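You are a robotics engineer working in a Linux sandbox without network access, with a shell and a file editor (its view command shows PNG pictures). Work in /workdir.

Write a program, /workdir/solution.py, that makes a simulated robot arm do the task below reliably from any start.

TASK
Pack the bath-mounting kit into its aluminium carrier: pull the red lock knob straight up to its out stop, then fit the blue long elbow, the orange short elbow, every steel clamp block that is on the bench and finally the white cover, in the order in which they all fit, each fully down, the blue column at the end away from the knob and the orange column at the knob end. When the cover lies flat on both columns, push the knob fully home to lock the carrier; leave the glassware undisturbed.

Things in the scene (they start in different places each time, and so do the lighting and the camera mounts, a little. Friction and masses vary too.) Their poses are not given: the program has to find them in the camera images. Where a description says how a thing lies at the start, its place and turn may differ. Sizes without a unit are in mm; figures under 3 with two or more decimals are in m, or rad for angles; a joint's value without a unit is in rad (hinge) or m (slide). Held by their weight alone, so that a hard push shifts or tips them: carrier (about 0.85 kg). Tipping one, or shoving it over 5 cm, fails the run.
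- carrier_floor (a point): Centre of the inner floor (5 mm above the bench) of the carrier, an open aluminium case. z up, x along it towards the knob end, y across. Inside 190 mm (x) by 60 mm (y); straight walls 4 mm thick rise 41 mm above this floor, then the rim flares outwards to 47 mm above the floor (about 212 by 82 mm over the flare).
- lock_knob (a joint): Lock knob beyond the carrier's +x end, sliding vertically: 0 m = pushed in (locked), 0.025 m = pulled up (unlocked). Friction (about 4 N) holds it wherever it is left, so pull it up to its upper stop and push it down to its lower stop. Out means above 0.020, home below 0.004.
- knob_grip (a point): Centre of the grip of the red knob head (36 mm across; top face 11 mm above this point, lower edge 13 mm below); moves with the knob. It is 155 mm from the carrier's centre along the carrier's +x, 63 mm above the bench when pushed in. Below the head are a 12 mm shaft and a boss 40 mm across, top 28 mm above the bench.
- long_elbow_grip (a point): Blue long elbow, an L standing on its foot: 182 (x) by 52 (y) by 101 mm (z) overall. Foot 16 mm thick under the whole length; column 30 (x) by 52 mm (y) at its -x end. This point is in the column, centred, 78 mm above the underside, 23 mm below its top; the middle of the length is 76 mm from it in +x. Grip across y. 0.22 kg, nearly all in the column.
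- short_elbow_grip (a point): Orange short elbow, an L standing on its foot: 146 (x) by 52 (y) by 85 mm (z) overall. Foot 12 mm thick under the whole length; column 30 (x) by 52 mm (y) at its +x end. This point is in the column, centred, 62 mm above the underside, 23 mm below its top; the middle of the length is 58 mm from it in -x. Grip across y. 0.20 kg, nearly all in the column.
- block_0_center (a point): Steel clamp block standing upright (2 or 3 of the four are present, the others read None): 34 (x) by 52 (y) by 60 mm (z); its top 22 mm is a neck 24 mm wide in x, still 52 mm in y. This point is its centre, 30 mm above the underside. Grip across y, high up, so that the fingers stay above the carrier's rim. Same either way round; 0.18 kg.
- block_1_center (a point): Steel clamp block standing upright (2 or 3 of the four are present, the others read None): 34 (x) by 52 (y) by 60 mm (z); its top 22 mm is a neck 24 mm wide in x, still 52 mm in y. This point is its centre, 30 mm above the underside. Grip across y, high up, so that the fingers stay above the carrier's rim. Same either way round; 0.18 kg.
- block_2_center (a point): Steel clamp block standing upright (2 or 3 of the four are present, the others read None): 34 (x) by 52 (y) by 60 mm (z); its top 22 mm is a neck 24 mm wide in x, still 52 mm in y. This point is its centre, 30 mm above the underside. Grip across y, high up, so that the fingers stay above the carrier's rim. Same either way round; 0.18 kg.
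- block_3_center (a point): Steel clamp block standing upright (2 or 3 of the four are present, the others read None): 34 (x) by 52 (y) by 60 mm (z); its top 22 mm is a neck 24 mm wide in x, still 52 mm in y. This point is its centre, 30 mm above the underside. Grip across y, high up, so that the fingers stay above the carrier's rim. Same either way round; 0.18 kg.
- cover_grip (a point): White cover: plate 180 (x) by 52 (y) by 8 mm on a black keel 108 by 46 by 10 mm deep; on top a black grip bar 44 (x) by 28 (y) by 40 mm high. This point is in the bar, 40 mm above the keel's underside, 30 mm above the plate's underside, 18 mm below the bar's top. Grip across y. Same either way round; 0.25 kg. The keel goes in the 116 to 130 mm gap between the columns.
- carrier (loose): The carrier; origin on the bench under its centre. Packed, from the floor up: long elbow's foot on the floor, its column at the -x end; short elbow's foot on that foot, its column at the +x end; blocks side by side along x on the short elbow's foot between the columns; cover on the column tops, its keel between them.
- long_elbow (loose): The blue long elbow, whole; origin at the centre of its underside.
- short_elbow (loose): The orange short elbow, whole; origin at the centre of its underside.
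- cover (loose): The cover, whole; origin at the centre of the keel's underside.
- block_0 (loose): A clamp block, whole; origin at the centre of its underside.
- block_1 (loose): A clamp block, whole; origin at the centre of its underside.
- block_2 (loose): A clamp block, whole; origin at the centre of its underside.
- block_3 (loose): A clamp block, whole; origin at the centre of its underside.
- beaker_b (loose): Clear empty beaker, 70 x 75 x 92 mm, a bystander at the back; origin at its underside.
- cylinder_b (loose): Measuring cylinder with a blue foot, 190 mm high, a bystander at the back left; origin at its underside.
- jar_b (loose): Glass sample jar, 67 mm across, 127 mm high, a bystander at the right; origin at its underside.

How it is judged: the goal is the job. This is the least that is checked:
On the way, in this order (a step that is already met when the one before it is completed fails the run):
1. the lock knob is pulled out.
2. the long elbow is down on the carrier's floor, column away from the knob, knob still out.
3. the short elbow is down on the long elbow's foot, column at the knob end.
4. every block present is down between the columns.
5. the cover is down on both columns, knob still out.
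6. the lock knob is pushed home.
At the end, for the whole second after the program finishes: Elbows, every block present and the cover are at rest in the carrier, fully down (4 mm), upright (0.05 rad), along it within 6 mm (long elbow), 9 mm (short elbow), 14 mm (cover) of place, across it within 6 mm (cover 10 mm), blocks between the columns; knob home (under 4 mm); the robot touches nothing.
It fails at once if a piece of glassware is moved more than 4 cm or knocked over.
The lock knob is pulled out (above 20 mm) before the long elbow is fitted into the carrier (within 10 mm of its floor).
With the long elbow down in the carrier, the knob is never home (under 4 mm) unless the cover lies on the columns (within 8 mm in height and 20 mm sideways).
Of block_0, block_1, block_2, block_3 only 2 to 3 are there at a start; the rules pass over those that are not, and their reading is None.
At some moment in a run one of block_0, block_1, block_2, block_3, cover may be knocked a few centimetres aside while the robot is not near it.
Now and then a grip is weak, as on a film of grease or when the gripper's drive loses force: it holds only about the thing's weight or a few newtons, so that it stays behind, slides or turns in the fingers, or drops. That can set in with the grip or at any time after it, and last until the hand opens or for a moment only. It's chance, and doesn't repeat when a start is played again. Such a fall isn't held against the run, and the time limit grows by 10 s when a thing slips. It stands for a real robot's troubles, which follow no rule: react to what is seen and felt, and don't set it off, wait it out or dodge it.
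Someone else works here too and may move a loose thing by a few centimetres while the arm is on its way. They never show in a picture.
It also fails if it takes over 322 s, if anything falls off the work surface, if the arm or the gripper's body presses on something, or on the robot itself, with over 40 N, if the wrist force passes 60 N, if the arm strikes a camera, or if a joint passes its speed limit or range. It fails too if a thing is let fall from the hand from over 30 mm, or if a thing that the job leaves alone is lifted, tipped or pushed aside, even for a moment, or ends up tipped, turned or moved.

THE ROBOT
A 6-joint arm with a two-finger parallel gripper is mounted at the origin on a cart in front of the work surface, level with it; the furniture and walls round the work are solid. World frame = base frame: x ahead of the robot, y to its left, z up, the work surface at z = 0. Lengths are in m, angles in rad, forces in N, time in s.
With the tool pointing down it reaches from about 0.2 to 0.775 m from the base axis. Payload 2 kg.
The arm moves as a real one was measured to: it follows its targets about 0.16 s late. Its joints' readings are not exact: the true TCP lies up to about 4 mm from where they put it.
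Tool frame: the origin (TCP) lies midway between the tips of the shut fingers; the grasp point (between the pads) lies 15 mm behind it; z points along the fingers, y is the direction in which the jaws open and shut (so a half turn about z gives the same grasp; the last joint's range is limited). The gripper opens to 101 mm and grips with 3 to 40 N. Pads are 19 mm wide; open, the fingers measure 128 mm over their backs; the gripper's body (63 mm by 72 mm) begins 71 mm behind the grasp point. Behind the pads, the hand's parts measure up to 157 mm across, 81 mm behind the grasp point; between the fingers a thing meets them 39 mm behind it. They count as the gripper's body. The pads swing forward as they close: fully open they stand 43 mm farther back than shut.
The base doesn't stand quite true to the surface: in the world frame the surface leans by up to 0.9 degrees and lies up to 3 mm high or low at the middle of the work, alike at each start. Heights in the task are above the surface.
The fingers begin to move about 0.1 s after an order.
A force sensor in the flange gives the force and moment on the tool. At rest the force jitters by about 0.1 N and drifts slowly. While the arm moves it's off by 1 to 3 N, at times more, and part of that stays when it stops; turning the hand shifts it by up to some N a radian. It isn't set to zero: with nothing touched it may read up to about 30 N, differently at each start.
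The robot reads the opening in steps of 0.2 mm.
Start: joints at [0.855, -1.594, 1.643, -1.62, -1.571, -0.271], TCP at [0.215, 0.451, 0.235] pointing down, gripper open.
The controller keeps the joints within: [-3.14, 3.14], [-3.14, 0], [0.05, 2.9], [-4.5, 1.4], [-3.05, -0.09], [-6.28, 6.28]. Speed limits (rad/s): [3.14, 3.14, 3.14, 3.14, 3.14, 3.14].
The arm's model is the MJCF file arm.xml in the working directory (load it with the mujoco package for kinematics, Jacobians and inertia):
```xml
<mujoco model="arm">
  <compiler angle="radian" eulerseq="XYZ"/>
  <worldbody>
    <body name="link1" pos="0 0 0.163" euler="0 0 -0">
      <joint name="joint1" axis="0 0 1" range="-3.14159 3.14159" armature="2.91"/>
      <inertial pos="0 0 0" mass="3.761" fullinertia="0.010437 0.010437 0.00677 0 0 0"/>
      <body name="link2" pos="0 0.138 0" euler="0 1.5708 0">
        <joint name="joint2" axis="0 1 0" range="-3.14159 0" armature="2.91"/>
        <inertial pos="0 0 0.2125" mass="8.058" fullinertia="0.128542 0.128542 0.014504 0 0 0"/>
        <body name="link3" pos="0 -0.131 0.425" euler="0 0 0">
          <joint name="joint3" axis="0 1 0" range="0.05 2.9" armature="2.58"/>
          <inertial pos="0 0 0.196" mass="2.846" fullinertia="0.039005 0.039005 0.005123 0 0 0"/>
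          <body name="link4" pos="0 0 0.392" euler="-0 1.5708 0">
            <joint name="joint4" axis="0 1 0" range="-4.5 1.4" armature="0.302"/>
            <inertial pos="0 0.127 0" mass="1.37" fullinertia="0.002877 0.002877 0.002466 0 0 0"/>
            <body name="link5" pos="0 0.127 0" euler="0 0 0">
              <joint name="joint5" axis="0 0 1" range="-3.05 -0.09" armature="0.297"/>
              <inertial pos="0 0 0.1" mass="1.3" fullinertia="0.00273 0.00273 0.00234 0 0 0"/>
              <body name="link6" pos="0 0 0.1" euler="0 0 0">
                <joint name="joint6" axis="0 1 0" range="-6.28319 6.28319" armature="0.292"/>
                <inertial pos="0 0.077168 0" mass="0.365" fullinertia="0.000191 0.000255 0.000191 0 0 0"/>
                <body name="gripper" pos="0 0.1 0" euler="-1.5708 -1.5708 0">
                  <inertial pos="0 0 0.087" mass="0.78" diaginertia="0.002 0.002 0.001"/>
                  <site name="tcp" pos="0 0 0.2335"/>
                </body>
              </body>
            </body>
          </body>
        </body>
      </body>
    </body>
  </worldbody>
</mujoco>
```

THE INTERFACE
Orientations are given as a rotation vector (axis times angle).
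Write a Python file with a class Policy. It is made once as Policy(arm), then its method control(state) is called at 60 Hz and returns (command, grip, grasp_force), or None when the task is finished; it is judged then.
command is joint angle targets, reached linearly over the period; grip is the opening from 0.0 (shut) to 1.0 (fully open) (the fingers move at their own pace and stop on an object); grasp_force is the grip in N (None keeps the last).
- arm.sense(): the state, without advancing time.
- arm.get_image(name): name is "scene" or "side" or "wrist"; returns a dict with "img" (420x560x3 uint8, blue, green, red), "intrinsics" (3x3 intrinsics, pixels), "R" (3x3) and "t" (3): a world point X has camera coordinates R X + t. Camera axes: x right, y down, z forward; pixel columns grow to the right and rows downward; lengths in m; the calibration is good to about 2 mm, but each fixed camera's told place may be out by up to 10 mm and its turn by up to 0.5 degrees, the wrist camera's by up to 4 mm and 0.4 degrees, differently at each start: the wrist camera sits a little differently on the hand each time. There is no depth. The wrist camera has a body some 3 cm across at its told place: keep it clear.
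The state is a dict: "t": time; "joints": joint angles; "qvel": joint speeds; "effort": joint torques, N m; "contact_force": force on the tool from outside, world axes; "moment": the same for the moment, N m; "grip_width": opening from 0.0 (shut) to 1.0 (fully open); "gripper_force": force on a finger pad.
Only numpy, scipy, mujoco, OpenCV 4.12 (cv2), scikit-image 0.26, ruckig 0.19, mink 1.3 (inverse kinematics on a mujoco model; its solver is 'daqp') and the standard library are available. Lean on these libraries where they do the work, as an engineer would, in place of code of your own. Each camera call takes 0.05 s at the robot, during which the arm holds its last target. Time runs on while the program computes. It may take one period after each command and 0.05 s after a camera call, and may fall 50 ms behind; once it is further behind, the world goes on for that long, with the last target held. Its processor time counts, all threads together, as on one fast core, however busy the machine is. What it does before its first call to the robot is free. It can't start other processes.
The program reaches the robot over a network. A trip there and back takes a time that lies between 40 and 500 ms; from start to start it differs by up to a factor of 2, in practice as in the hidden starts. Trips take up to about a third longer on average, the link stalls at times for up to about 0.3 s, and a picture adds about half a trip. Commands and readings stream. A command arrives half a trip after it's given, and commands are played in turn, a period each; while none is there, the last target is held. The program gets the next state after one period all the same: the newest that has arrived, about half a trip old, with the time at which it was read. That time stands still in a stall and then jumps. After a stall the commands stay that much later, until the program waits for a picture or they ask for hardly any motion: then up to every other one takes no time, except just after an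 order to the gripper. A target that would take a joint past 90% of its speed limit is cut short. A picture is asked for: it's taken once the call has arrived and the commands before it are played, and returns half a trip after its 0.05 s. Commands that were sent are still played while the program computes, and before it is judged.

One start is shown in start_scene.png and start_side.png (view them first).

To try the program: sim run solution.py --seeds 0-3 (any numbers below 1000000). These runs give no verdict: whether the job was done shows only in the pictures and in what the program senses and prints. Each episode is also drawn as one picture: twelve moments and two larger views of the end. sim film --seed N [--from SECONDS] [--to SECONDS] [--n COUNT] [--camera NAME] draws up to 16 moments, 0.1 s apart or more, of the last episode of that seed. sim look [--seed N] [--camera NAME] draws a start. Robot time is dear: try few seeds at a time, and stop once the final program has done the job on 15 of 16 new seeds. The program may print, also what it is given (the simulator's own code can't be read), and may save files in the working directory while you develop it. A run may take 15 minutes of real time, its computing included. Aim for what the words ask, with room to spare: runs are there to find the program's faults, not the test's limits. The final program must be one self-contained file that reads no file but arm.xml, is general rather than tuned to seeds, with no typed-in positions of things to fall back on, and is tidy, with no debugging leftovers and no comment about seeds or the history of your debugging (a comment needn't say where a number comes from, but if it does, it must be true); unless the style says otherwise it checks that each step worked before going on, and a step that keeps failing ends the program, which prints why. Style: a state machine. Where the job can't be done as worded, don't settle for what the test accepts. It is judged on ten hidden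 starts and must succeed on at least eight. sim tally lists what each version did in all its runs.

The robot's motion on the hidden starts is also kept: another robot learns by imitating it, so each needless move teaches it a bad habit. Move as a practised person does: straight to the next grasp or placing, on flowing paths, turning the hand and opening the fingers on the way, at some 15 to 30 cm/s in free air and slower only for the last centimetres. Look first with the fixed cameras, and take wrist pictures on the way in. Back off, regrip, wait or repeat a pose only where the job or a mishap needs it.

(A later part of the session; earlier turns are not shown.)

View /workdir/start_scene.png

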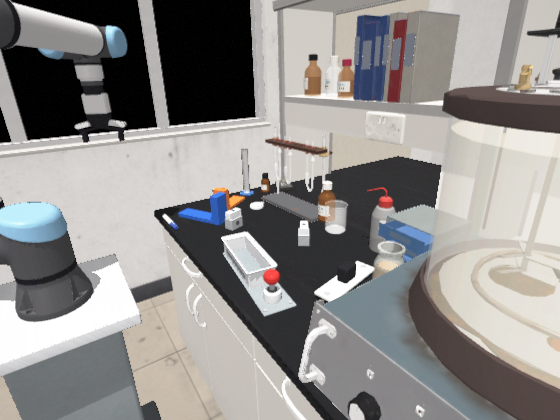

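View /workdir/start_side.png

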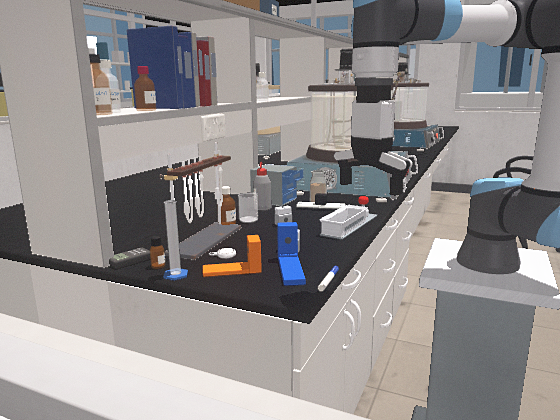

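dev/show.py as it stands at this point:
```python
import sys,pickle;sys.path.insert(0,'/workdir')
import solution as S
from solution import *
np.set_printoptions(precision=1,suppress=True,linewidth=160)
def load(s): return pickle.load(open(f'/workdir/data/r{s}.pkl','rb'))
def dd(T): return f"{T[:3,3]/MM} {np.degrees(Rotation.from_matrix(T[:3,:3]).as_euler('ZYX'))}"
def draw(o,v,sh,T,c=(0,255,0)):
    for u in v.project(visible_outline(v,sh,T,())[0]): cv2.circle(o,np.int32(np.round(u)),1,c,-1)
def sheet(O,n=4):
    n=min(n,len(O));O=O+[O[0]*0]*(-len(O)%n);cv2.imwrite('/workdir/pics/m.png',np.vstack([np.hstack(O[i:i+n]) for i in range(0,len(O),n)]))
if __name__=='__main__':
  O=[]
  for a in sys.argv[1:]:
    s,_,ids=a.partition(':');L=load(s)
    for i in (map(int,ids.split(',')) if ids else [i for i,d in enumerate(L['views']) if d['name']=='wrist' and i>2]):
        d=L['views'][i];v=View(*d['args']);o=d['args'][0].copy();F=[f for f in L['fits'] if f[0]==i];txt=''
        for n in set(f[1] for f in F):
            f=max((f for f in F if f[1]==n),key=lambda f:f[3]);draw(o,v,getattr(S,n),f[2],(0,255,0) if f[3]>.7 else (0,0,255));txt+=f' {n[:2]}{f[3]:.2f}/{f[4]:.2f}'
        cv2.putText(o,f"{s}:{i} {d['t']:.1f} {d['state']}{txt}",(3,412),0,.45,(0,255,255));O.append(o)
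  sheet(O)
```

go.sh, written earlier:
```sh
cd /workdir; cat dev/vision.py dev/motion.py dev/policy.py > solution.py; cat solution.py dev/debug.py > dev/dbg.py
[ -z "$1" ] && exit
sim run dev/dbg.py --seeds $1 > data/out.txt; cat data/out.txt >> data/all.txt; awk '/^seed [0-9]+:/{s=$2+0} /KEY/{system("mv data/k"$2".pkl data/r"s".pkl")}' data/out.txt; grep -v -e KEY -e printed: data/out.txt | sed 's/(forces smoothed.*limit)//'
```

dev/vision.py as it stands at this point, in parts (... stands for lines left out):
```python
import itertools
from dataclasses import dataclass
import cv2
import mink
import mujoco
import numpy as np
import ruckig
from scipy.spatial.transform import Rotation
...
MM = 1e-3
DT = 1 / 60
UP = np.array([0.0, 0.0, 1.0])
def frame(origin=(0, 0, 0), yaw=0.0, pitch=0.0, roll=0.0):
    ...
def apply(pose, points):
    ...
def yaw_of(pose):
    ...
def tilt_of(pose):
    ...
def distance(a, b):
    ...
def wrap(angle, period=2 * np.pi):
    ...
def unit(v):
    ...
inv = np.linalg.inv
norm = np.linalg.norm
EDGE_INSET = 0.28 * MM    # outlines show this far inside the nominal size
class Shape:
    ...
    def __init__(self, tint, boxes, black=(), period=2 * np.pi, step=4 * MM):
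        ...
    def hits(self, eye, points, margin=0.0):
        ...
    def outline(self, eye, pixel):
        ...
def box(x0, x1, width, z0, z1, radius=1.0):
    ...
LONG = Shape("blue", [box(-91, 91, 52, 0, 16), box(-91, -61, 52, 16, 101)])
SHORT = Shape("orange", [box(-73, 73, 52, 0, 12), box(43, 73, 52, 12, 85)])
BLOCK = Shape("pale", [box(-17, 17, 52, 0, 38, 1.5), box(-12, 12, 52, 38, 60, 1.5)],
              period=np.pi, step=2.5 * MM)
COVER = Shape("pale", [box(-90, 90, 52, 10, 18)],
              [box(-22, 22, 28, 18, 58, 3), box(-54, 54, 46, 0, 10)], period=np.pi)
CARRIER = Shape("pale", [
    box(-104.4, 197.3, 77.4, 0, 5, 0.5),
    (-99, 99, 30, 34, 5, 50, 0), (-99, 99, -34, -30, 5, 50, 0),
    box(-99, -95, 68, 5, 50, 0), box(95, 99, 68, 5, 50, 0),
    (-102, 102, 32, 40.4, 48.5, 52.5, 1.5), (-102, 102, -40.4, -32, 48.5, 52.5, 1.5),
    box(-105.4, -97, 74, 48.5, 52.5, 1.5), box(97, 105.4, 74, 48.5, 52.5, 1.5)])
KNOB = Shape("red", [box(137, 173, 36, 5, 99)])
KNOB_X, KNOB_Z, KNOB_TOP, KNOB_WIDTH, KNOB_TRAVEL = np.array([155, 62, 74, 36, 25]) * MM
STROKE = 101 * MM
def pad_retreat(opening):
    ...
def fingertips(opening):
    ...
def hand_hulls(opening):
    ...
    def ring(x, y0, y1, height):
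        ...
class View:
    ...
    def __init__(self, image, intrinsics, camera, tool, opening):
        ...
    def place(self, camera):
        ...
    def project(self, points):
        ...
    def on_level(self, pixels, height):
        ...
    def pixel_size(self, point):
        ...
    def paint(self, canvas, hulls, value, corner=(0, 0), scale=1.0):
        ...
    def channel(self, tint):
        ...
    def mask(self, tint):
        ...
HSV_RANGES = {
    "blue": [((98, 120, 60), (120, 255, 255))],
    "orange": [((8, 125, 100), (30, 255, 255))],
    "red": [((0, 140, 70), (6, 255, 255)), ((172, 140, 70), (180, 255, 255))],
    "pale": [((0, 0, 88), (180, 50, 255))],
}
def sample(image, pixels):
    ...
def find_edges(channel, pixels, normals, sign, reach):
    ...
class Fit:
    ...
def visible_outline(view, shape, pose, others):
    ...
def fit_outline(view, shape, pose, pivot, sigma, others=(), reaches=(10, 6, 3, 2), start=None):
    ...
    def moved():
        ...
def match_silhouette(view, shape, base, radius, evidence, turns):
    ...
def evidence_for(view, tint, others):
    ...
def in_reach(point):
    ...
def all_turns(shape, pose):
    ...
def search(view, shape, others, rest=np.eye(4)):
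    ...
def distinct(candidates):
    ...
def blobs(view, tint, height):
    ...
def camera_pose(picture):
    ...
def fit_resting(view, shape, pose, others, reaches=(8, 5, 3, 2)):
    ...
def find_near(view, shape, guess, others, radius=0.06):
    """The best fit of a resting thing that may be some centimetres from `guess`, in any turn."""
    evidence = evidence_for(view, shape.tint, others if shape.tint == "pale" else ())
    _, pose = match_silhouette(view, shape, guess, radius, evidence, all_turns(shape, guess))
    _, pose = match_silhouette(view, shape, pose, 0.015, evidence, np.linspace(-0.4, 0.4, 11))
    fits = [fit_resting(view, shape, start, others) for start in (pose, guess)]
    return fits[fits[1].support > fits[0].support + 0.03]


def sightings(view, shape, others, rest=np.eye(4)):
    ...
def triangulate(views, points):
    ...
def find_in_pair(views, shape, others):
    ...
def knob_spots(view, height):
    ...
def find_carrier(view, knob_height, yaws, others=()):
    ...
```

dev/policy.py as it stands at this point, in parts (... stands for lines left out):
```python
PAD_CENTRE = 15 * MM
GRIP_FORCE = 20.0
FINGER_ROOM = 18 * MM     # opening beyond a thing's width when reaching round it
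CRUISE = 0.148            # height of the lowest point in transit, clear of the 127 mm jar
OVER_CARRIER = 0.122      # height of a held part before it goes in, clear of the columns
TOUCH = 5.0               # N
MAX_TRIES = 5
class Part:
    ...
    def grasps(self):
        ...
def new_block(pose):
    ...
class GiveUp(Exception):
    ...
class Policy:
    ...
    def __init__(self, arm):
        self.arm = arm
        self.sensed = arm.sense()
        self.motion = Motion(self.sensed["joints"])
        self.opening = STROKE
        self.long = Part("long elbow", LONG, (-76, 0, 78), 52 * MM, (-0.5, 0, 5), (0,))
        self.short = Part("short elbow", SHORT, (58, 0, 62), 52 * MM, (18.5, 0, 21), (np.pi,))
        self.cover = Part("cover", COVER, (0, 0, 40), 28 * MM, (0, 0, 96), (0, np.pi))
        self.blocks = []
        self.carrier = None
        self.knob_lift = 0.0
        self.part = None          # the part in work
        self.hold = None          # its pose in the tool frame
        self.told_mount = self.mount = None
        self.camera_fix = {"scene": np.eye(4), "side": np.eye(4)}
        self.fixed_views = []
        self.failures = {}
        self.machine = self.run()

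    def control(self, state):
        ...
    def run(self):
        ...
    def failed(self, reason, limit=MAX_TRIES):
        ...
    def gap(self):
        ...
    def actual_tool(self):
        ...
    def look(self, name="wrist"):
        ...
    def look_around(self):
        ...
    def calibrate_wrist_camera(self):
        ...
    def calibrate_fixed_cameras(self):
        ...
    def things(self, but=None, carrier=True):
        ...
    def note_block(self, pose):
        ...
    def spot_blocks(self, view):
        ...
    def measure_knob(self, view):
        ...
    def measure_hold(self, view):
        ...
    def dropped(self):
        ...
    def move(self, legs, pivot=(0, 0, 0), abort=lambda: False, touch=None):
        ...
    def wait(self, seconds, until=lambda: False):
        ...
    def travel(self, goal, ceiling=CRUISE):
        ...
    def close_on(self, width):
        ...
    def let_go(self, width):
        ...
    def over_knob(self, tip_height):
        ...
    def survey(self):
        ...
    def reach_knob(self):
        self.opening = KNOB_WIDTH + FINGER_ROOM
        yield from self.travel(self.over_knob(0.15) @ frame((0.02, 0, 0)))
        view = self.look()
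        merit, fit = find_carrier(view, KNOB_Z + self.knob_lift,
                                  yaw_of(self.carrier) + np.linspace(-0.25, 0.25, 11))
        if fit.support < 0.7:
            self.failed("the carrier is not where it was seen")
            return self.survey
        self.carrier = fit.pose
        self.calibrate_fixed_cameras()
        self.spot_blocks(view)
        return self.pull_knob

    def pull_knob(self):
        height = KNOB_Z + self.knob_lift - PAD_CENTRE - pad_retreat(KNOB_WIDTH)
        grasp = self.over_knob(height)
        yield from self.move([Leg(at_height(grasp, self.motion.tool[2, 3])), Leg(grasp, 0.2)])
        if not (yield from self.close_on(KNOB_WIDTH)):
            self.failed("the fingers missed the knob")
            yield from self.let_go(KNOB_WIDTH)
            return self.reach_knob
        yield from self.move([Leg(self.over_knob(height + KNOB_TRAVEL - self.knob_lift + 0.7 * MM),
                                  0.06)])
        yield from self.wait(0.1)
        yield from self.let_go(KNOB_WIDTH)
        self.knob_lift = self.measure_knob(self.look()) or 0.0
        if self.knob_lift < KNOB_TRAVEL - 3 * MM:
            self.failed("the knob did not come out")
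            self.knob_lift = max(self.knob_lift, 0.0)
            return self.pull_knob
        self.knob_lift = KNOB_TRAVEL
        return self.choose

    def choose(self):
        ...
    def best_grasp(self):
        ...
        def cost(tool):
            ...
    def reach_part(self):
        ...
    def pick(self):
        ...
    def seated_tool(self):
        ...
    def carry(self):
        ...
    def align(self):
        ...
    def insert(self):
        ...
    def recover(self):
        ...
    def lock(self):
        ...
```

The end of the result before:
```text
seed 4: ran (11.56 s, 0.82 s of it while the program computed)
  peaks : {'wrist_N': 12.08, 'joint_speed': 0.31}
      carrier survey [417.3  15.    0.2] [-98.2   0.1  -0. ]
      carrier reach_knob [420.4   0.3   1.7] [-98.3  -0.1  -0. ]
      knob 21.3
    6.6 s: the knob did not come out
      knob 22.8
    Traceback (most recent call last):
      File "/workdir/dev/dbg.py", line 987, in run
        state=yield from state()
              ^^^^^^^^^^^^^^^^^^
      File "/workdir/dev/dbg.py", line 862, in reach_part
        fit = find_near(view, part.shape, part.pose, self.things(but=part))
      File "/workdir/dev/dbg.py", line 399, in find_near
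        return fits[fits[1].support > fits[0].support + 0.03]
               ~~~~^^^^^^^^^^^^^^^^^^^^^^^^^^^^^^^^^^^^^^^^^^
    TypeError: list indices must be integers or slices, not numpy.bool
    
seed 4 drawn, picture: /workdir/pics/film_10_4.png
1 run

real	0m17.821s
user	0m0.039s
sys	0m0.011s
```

```bash
cd /workdir; cat > dev/lg.py <<'E'
from show import *
L=load(sys.argv[1]);a,b=map(float,sys.argv[2:4]);M=Motion(L['log'][0][0]['joints'])
for st,T,op,nm in L['log'][::int(sys.argv[4]) if len(sys.argv)>4 else 4]:
    if a<=st['t']<=b: print('%.2f'%st['t'],nm,'cmd %.1f'%(T[2,3]/MM),M.forward(st['joints'])[:3,3]/MM,st['contact_force'],'w%.1f f%.1f'%(st['grip_width']*101,st['gripper_force']))
E
python dev/lg.py 4 4.4 8; python dev/show.py 4
```

View /workdir/pics/m.png

```text
4.41 pull_knob cmd 55.9 [ 398.4 -138.6  136. ] [-5.2 -1.3 -0.4] w54.0 f0.0
4.47 pull_knob cmd 48.7 [ 398.4 -144.1  126.5] [-5.3 -1.4 -1.4] w54.0 f0.0
4.53 pull_knob cmd 45.5 [ 398.4 -148.1  116.4] [-4.7 -1.5 -1.9] w54.0 f0.0
4.60 pull_knob cmd 44.7 [ 398.3 -150.8  103.9] [-5.2 -1.6 -2.1] w54.0 f0.0
4.67 pull_knob cmd 44.7 [ 398.3 -152.3   89.3] [-4.5 -1.2 -1.7] w54.0 f0.0
4.74 pull_knob cmd 44.7 [ 398.2 -152.8   76.5] [-4.4 -1.5 -1.5] w54.0 f0.0
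4.81 pull_knob cmd 44.7 [ 398.1 -153.    64.9] [-4.8 -2.1 -1.8] w54.0 f0.0
4.88 pull_knob cmd 44.7 [ 397.9 -152.9   55.9] [-4.3 -0.8 -1.9] w54.0 f0.0
4.94 pull_knob cmd 44.7 [ 397.8 -152.9   50.2] [-5.2 -1.2 -2.2] w54.0 f0.0
5.01 pull_knob cmd 44.7 [ 397.8 -152.9   47.1] [-5.3 -0.7 -2.3] w54.0 f0.0
5.08 pull_knob cmd 44.7 [ 397.8 -152.9   45.8] [-5.1 -1.  -2.2] w48.9 f0.0
5.14 pull_knob cmd 44.7 [ 397.9 -152.9   45.1] [-4.9 -1.1 -2.1] w40.5 f0.0
5.20 pull_knob cmd 44.7 [ 397.8 -153.    45. ] [-8.5  0.9 10.2] w35.0 f16.2
5.28 pull_knob cmd 45.3 [ 397.9 -153.1   45.1] [-9.   1.1  8.4] w35.0 f16.5
5.34 pull_knob cmd 47.8 [ 397.9 -153.1   45.1] [-9.1  1.   9. ] w35.0 f16.5
5.41 pull_knob cmd 51.7 [ 397.9 -153.1   45. ] [-9.1  1.3  9.3] w35.0 f16.5
5.47 pull_knob cmd 55.7 [ 397.9 -153.1   45.1] [-8.9  1.2  8.9] w35.0 f16.5
5.54 pull_knob cmd 59.7 [ 397.9 -153.1   45.1] [-9.2  1.2  9.2] w35.0 f16.5
5.61 pull_knob cmd 63.7 [ 397.9 -153.    45.1] [-8.1  0.6  5.9] w34.7 f16.7
5.67 pull_knob cmd 67.5 [ 397.7 -152.9   45.6] [-5.2 -2.5 -6.5] w34.7 f19.3
5.74 pull_knob cmd 69.9 [ 397.6 -152.8   47.2] [-4.6 -1.9 -6.7] w34.7 f19.3
5.81 pull_knob cmd 70.4 [ 397.6 -152.7   50.2] [-4.7 -1.1 -6.8] w34.7 f19.3
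5.88 pull_knob cmd 70.4 [ 397.6 -152.7   53.7] [-5.2 -1.3 -7.2] w34.7 f19.3
5.94 pull_knob cmd 70.4 [ 397.6 -152.7   57.5] [-5.3 -0.9 -7. ] w34.7 f19.3
6.01 pull_knob cmd 70.4 [ 397.6 -152.7   61.4] [-5.  -1.3 -7.4] w34.7 f19.3
6.07 pull_knob cmd 70.4 [ 397.7 -152.7   64.6] [-4.9 -0.9 -7.1] w34.7 f19.3
6.14 pull_knob cmd 70.4 [ 397.7 -152.7   67.6] [-4.9 -0.7 -7.2] w34.7 f19.3
6.21 pull_knob cmd 70.4 [ 397.7 -152.7   69. ] [-4.6 -0.4 -6.7] w34.7 f19.3
6.28 pull_knob cmd 70.4 [ 397.7 -152.8   69.7] [-5.1 -1.6 -1.4] w37.8 f0.0
6.63 pull_knob cmd 70.1 [ 397.9 -153.    70.4] [-5.2 -2.  -1.8] w54.0 f0.0
6.70 pull_knob cmd 68.5 [ 397.9 -153.    70.4] [-5.1 -1.8 -1.8] w54.0 f0.0
6.77 pull_knob cmd 66.6 [ 397.9 -153.    70.4] [-5.1 -1.8 -1.6] w54.0 f0.0
6.83 pull_knob cmd 66.0 [ 397.9 -153.    70.2] [-5.1 -1.7 -1.8] w54.0 f0.0
6.90 pull_knob cmd 66.0 [ 398.  -153.    69.3] [-4.5 -1.5 -1.7] w54.0 f0.0
6.97 pull_knob cmd 66.0 [ 397.9 -153.    68. ] [-4.8 -1.7 -1.9] w54.0 f0.0
7.03 pull_knob cmd 66.0 [ 397.9 -152.9   66.9] [-5.3 -1.7 -1.8] w54.0 f0.0
7.10 pull_knob cmd 66.0 [ 397.9 -152.9   66.4] [-5.1 -1.9 -1.6] w51.9 f0.0
7.17 pull_knob cmd 66.0 [ 397.9 -153.    66.1] [-5.1 -1.8 -1.9] w43.7 f0.0
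7.23 pull_knob cmd 66.0 [ 397.9 -153.    66. ] [-9.4 -1.3  1.1] w35.4 f7.4
7.30 pull_knob cmd 66.3 [ 397.8 -153.    66. ] [-6.  -1.   1.1] w34.7 f19.0
7.37 pull_knob cmd 67.9 [ 397.8 -153.    66. ] [-6.2 -0.8  1.4] w34.7 f19.0
7.42 pull_knob cmd 69.7 [ 397.8 -153.    66. ] [-6.5 -1.1  1.2] w34.7 f19.0
7.50 pull_knob cmd 70.4 [ 397.8 -152.9   66.1] [-4.5 -2.1 -5.6] w34.7 f19.1
7.57 pull_knob cmd 70.4 [ 397.6 -152.8   66.7] [-4.9 -2.  -6.3] w34.7 f19.2
7.62 pull_knob cmd 70.4 [ 397.6 -152.8   67.8] [-4.5 -0.4 -7.2] w34.7 f19.7
7.70 pull_knob cmd 70.4 [ 397.6 -152.7   69. ] [-4.6 -0.7 -7.1] w34.7 f19.7
7.77 pull_knob cmd 70.4 [ 397.6 -152.7   69.6] [-4.8 -0.7 -7.1] w34.7 f19.7
7.83 pull_knob cmd 70.4 [ 397.6 -152.7   69.8] [-4.5 -0.7 -7.4] w34.7 f19.7
7.90 pull_knob cmd 70.4 [ 397.8 -152.8   70.1] [-4.4 -0.9 -2.2] w38.8 f0.0
```

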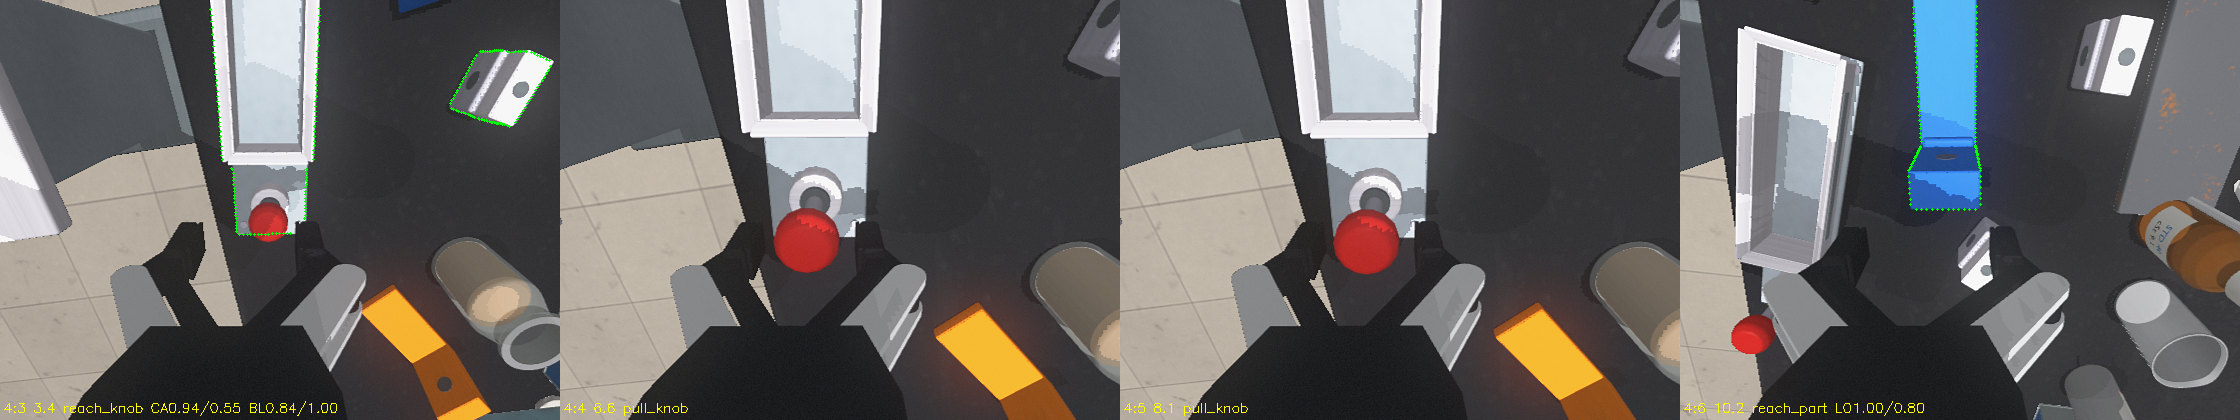

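```bash
cd /workdir; python - <<'E'
s=open('dev/vision.py').read()
s=s.replace('''    fits = [fit_resting(view, shape, start, others) for start in (pose, guess)]
    return fits[fits[1].support > fits[0].support + 0.03]''','''    moved, unmoved = (fit_resting(view, shape, start, others) for start in (pose, guess))
    return unmoved if unmoved.support > moved.support + 0.03 else moved''')
open('dev/vision.py','w').write(s)
s=open('dev/policy.py').read()
s=s.replace('''        self.opening = KNOB_WIDTH + FINGER_ROOM
        yield from self.travel(self.over_knob(0.15) @ frame((0.02, 0, 0)))''','''        self.opening = STROKE
        yield from self.travel(self.over_knob(0.19) @ frame((0.135, 0, 0)))''')
s=s.replace('''        yield from self.move([Leg(at_height(grasp, self.motion.tool[2, 3])), Leg(grasp, 0.2)])''','''        self.opening = KNOB_WIDTH + FINGER_ROOM
        yield from self.move([Leg(at_height(grasp, self.motion.tool[2, 3])),
                              Leg(grasp, 0.2, lead=0.65)])''')
s=s.replace("+ 0.7 * MM","+ 2 * MM").replace("        yield from self.wait(0.1)\n","        yield from self.wait(0.2)\n")
open('dev/policy.py','w').write(s)
E
bash dev/go.sh 4-5; python dev/show.py 4
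```

View /workdir/pics/m.png

```text
seed 4: ran (52.59 s, 3.23 s of it while the program computed)
  peaks : {'wrist_N': 44.03, 'joint_speed': 0.62}
      carrier survey [417.3  15.    0.2] [-98.2   0.1  -0. ]
      carrier reach_knob [421.7   3.1   1.1] [-98.3  -0.1   0. ]
      knob 27.7
      v6 hold long elbow 1.00 0.55 [-0.5 -0.2 -0.3] [ 0.   0.5 -0. ]
    long elbow touched 0.8
      v8 hold short elbow 1.00 0.61 [-0.5 -0.1  0.9] [-0.1  0.2 -0. ]
    short elbow touched 1.5
      v10 hold clamp block 0.62 0.56 [0.2 0.2 0.7] [0.  0.5 0. ]
      carrier align [421.6   0.3   1.2] [-97.9  -0.1   0. ]
    clamp block touched -0.2
      v12 hold clamp block 0.68 0.56 [-0.2 -0.1  0.3] [ 0.  -0.4 -0. ]
    clamp block touched 0.0
      v16 hold cover 0.78 0.42 [ 0.1 -0.1 -0.3] [ 0.1 -0.2 -0. ]
    cover touched 1.7
      knob 20.6
    knob 0.020644490846563102
    lock touched [0.2 0.  0.1]
      knob -4.1
    knob -0.004087500990056446
seed 5: ran (54.12 s, 2.84 s of it while the program computed)
  peaks : {'wrist_N': 42.45, 'joint_speed': 0.85}
      carrier survey [432.4 -20.2  -0.7] [-93.9  -0.2  -0.1]
      carrier reach_knob [431.5 -26.    1.3] [-94.4  -0.1   0. ]
      knob 28.5
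      v6 hold long elbow 0.95 0.54 [ 1.1 -0.2  2. ] [-0.1 -0.8  0. ]
    long elbow touched 1.8
      v8 hold short elbow 1.00 0.59 [ 0.8  0.4 -1.2] [-0.2 -0.1  0. ]
    short elbow touched 4.0
      v10 hold clamp block 0.91 0.57 [ 0.9 -0.  -1.6] [ 0.  -0.1 -0. ]
    clamp block touched 2.0
      v12 hold clamp block 0.62 0.57 [0.  0.1 0.5] [ 0. -0. -0.]
    clamp block touched -0.8
      v16 hold cover 0.84 0.42 [ 0.  -0.2 -2.6] [-0.1  1.1 -0. ]
    cover touched 1.2
      knob 23.6
    knob 0.02362263446835906
    lock touched [0.2 0.  0.1]
      knob 3.8
    knob 0.003825064288733499
seed 4 drawn, picture: /workdir/pics/film_12_4.png
seed 5 drawn, picture: /workdir/pics/film_12_5.png
2 run
```

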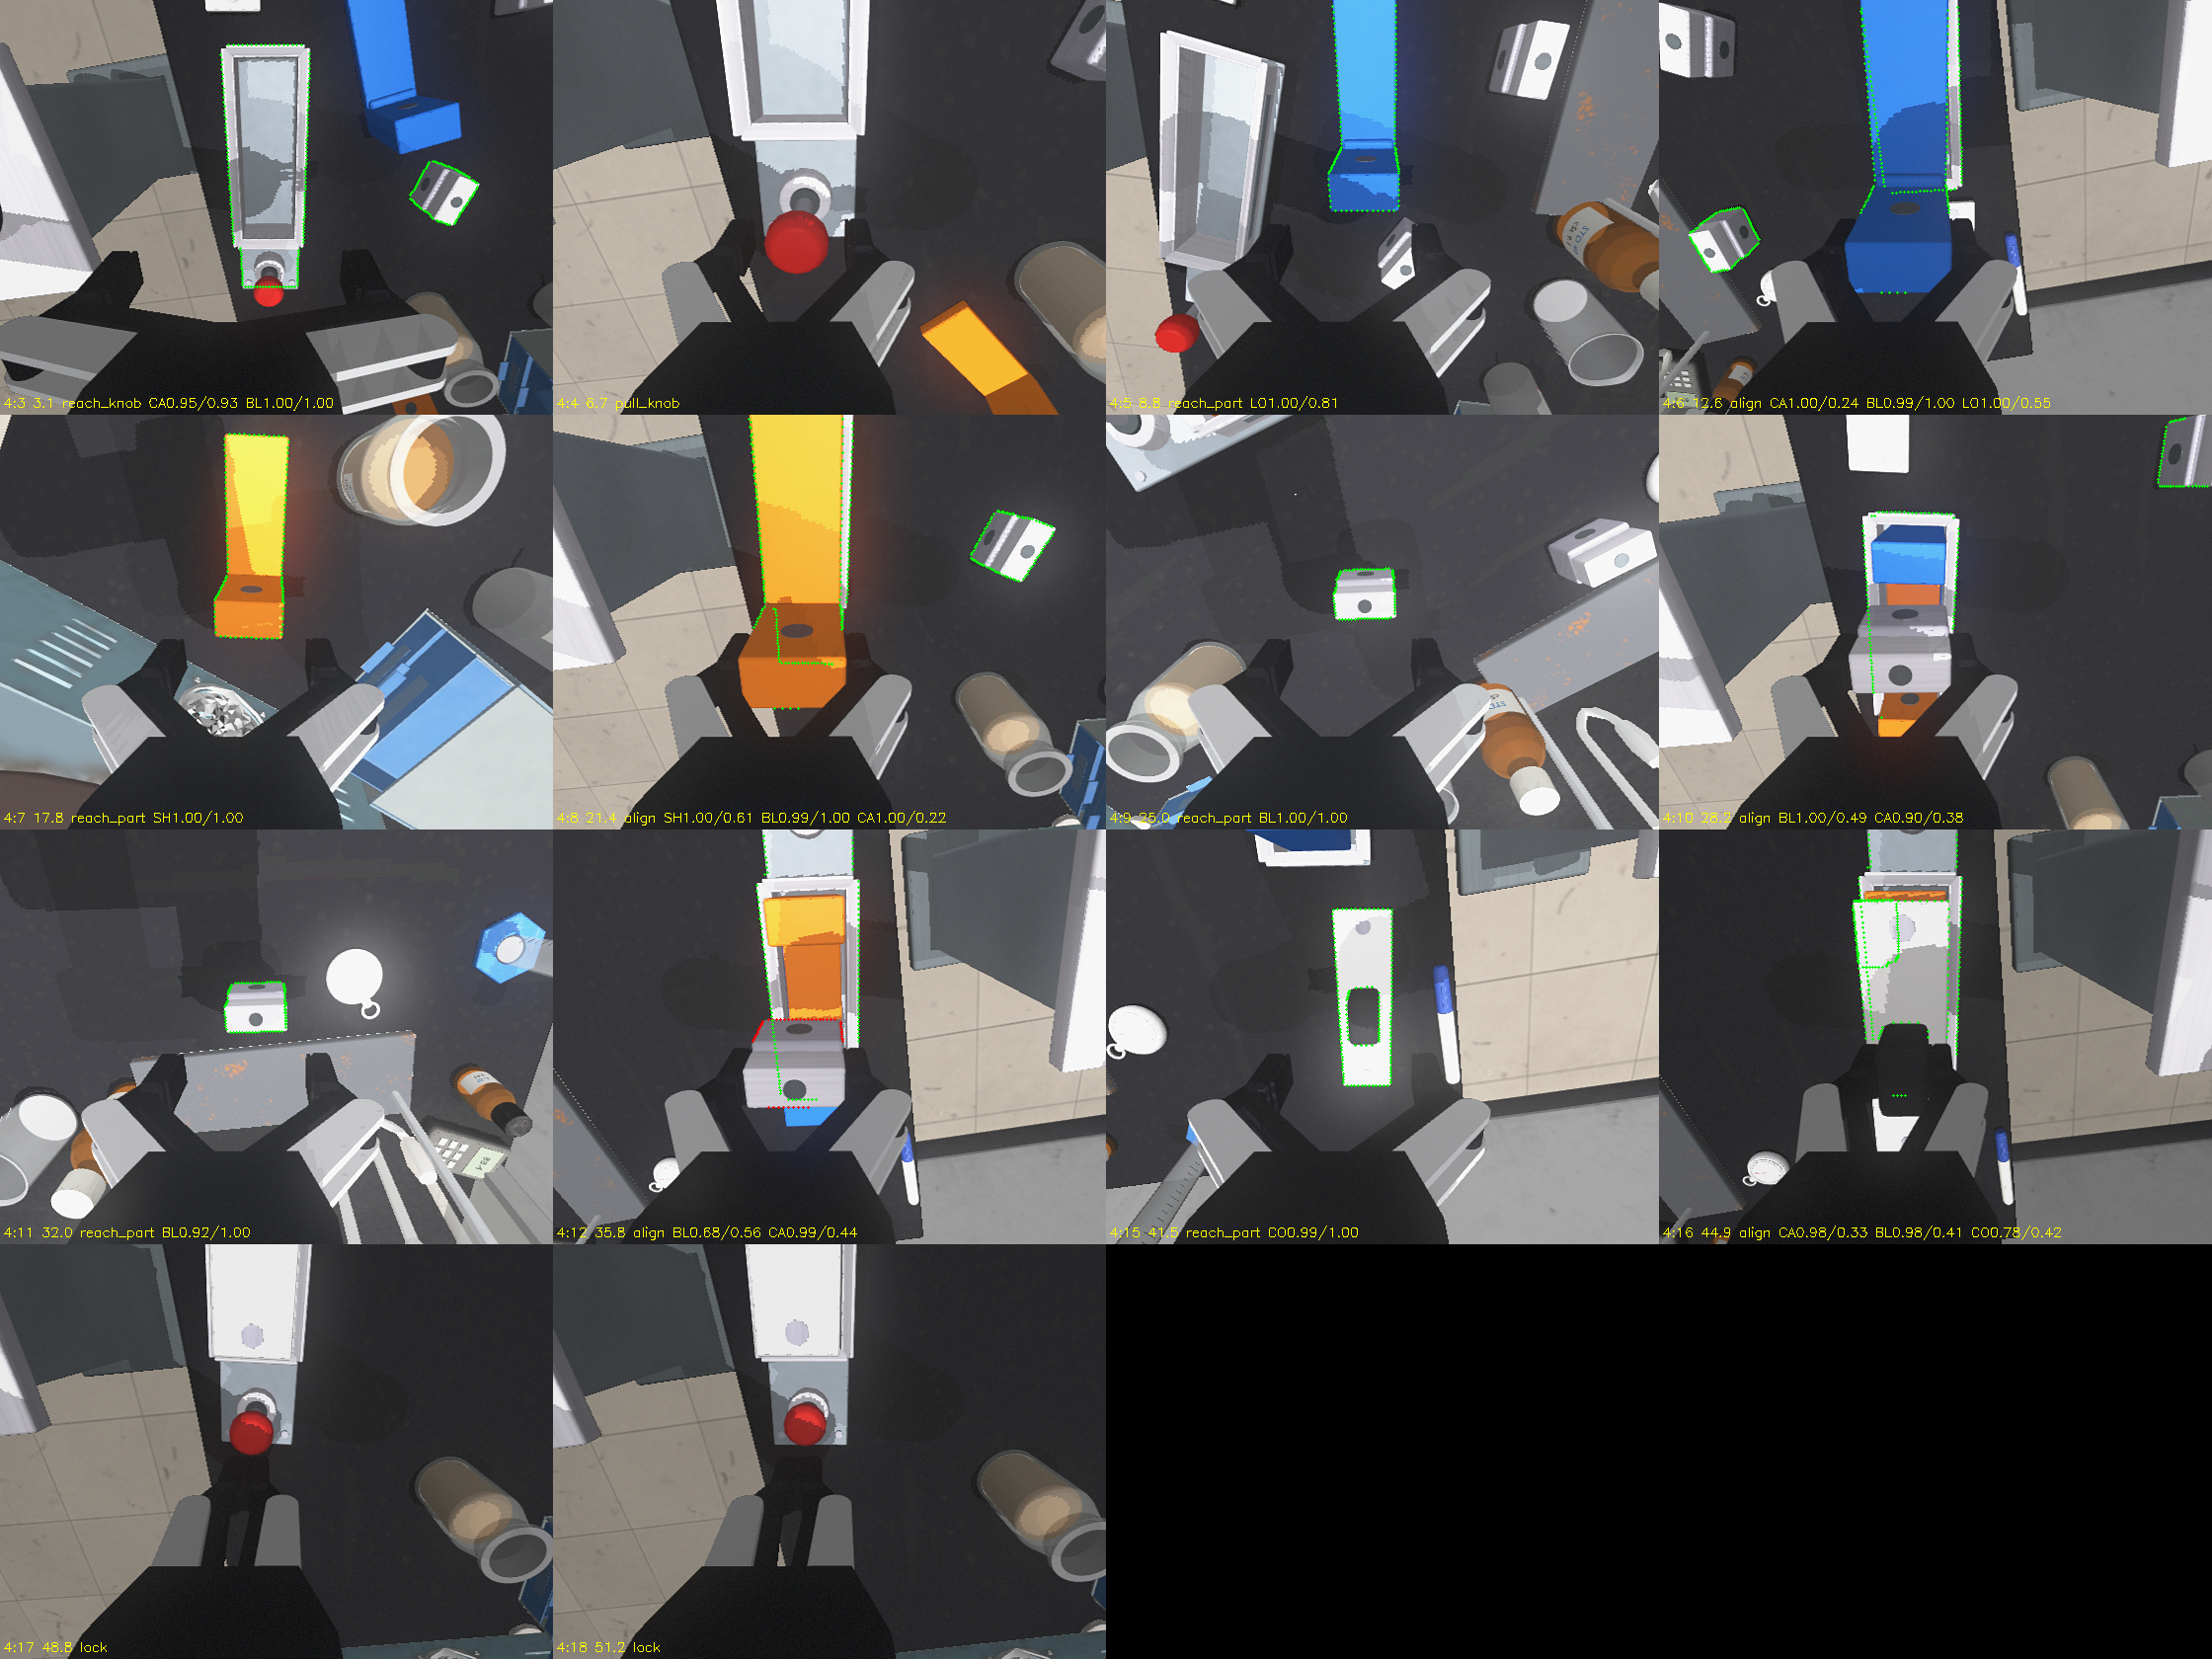

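```bash
cd /workdir; cat > dev/pk.py <<'E'
from show import *
for s in sys.argv[1:]:
    L=load(s);out=[]
    for nm,g in itertools.groupby(L['log'],key=lambda r:r[3]):
        g=list(g);F=np.array([r[0]['contact_force'] for r in g]);F-=F[0];i=norm(F,axis=1).argmax()
        out.append(f"{nm} {g[0][0]['t']:.1f}"+(f" {F[i].round()}@{g[i][0]['t']:.1f}" if norm(F[i])>11 else ''))
    print(s,'; '.join(out))
E
python dev/pk.py 4 5; python dev/lg.py 4 13.8 15.4 4;  python dev/lg.py 4 49.4 50.8 3
```

View /workdir/pics/film_12_5.png

```text
4 reach_knob 0.0; pull_knob 2.9 [-4.  3. 11.]@5.6; reach_part 6.5; pick 8.6; carry 10.0; insert 12.5 [-5.  2. 22.]@14.6; reach_part 14.8; pick 17.5; carry 18.9; insert 21.2 [-6.  2. 28.]@23.3; reach_part 23.4; pick 24.8; carry 26.2 [  3.  -5. -21.]@26.8; insert 28.0 [-1. -0. 19.]@30.1; reach_part 30.2; pick 31.9; carry 33.3 [  2.  -3. -19.]@34.2; insert 35.4 [-8.  8. 45.]@37.8; reach_part 37.9; pick 41.3; carry 42.9 [  1.   1. -12.]@43.3; insert 44.7 [-7.  4. 25.]@45.9; lock 46.0 [-14.  -0.  35.]@50.4
5 reach_knob 0.0; pull_knob 3.1 [-1.  2. 13.]@5.4; reach_part 6.5; pick 9.9; carry 11.5; insert 13.9 [-9.  2. 44.]@16.3; reach_part 16.5; pick 19.8; carry 21.3; insert 23.1; reach_part 25.2; pick 27.2; carry 28.7; insert 30.2; reach_part 32.2; pick 34.4; carry 36.0 [  5.  -1. -19.]@36.5; insert 37.7 [-10.   4.  43.]@40.0; reach_part 40.1; pick 43.6; carry 45.0 [  2.  -4. -23.]@45.4; insert 47.1 [-9.  3. 46.]@48.4; lock 48.5 [-7.  7. 36.]@51.9
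13.82 insert cmd 79.2 [433.5  79.2 103.7] [ 0.3  4.7 -3.5] w51.7 f22.5
13.90 insert cmd 73.3 [433.5  79.2  97. ] [ 0.2  5.5 -3.6] w51.7 f22.5
13.97 insert cmd 68.4 [433.5  79.2  91. ] [ 0.1  5.4 -3.3] w51.7 f22.5
14.03 insert cmd 65.4 [433.5  79.2  85. ] [-0.2  5.1 -3. ] w51.7 f22.5
14.10 insert cmd 64.2 [433.5  79.2  79.1] [ 0.2  5.5 -3.8] w51.7 f22.5
14.17 insert cmd 63.2 [433.4  79.2  73.6] [ 0.7  5.1 -3.8] w51.7 f22.5
14.23 insert cmd 62.2 [433.3  79.2  69.3] [-0.   5.3 -3.7] w51.7 f22.5
14.30 insert cmd 61.2 [433.3  79.2  66.5] [-0.2  5.1 -4.3] w51.7 f22.5
14.37 insert cmd 60.2 [433.3  79.2  64.7] [ 0.2  5.  -3.3] w51.7 f22.5
14.43 insert cmd 59.2 [433.4  79.2  63.3] [ 0.1  5.6 -1.3] w51.7 f22.7
14.50 insert cmd 58.2 [433.5  79.2  62.3] [-0.1  5.9 -0.1] w51.7 f22.8
14.57 insert cmd 61.3 [433.6  79.2  61.3] [-0.9  6.1  3.6] w51.7 f23.3
14.82 reach_part cmd 61.3 [433.9  79.1  60.7] [-0.   4.9 -1.6] w55.8 f0.0
15.09 reach_part cmd 61.8 [433.5  79.2  61.2] [ 0.1  4.5 -1.7] w69.9 f0.0
15.16 reach_part cmd 64.6 [433.5  79.2  61.2] [ 0.1  4.8 -2.1] w69.9 f0.0
15.22 reach_part cmd 71.3 [433.5  79.2  61.3] [-0.1  5.  -1.9] w69.9 f0.0
15.29 reach_part cmd 81.8 [433.5  79.2  61.7] [ 0.1  5.  -2.2] w69.9 f0.0
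15.36 reach_part cmd 94.4 [433.4  79.2  63.4] [ 0.2  4.7 -2.7] w69.9 f0.0
49.44 lock cmd 98.8 [ 400.6 -153.2  121.5] [-5.1 -1.5 -1. ] w-0.0 f0.0
49.49 lock cmd 96.3 [ 400.6 -153.1  115.6] [-4.7 -1.2 -2.5] w-0.0 f0.0
49.54 lock cmd 93.8 [ 400.5 -153.1  110.6] [-4.  -1.9 -2.7] w-0.0 f0.0
49.59 lock cmd 91.3 [ 400.5 -153.1  106.5] [-4.5 -1.4 -2.6] w-0.0 f0.0
49.64 lock cmd 88.8 [ 400.5 -153.1  103.1] [-4.2 -1.9  1.6] w0.0 f2.0
49.69 lock cmd 86.3 [ 400.6 -153.2  100.2] [-5.8 -0.9  2. ] w0.0 f2.0
49.73 lock cmd 83.7 [ 400.6 -153.2   98. ] [-5.9 -0.6  1.8] w0.0 f2.0
49.79 lock cmd 81.2 [ 400.6 -153.2   94.9] [-5.9 -0.8  1.9] w0.0 f2.0
49.83 lock cmd 79.5 [ 400.6 -153.2   92.8] [-6.3 -1.2  2.3] w0.0 f2.0
49.89 lock cmd 78.8 [ 400.6 -153.3   89.8] [-6.2 -0.5  2.4] w0.0 f2.0
49.94 lock cmd 78.4 [ 400.6 -153.3   87.3] [-5.8 -1.6  2.2] w0.0 f2.0
49.98 lock cmd 78.0 [ 400.6 -153.3   85.2] [-5.7 -1.9  2.3] w0.0 f1.9
50.03 lock cmd 77.6 [ 400.6 -153.3   83. ] [-5.4 -2.   1.9] w0.0 f1.9
50.09 lock cmd 77.2 [ 400.7 -153.4   81.2] [-5.  -2.6  2. ] w0.0 f1.9
50.14 lock cmd 76.8 [ 400.7 -153.4   80. ] [-5.1 -2.8  1.4] w0.0 f1.8
50.19 lock cmd 76.4 [ 400.7 -153.4   79.3] [-5.3 -2.3  1.8] w0.0 f1.8
50.24 lock cmd 76.0 [ 400.7 -153.4   78.7] [-5.5 -2.   6.3] w0.0 f4.4
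50.29 lock cmd 78.6 [ 400.9 -153.5   78.5] [-9.3  0.8 17.2] w0.0 f9.5
50.34 lock cmd 79.1 [ 401.  -153.6   78.3] [-12.4   3.   25.2] w0.0 f13.7
50.39 lock cmd 80.9 [ 401.1 -153.7   78.2] [-14.7   4.7  33.2] w0.0 f17.6
50.44 lock cmd 84.7 [ 401.  -153.6   78.4] [-12.    2.8  20.9] w0.2 f11.5
50.49 lock cmd 90.9 [ 400.8 -153.5   78.6] [-7.8 -0.3  7.7] w0.0 f4.8
50.54 lock cmd 99.1 [ 400.6 -153.3   78.9] [-5.  -1.3 -2.3] w0.0 f0.0
50.59 lock cmd 108.5 [ 400.5 -153.1   79.9] [-4.9 -1.6 -2.8] w-0.0 f0.0
50.64 lock cmd 118.4 [ 400.4 -153.    82.4] [-4.7 -1.5 -3.5] w-0.0 f0.0
50.69 lock cmd 128.0 [ 400.3 -153.    86.5] [-5.  -2.1 -3.2] w-0.0 f0.0
50.74 lock cmd 136.6 [ 400.4 -153.    92.5] [-5.3 -2.3 -3. ] w-0.0 f0.0
50.79 lock cmd 143.4 [ 400.5 -153.1   99.9] [-5.  -1.6 -2.3] w-0.0 f0.0
```

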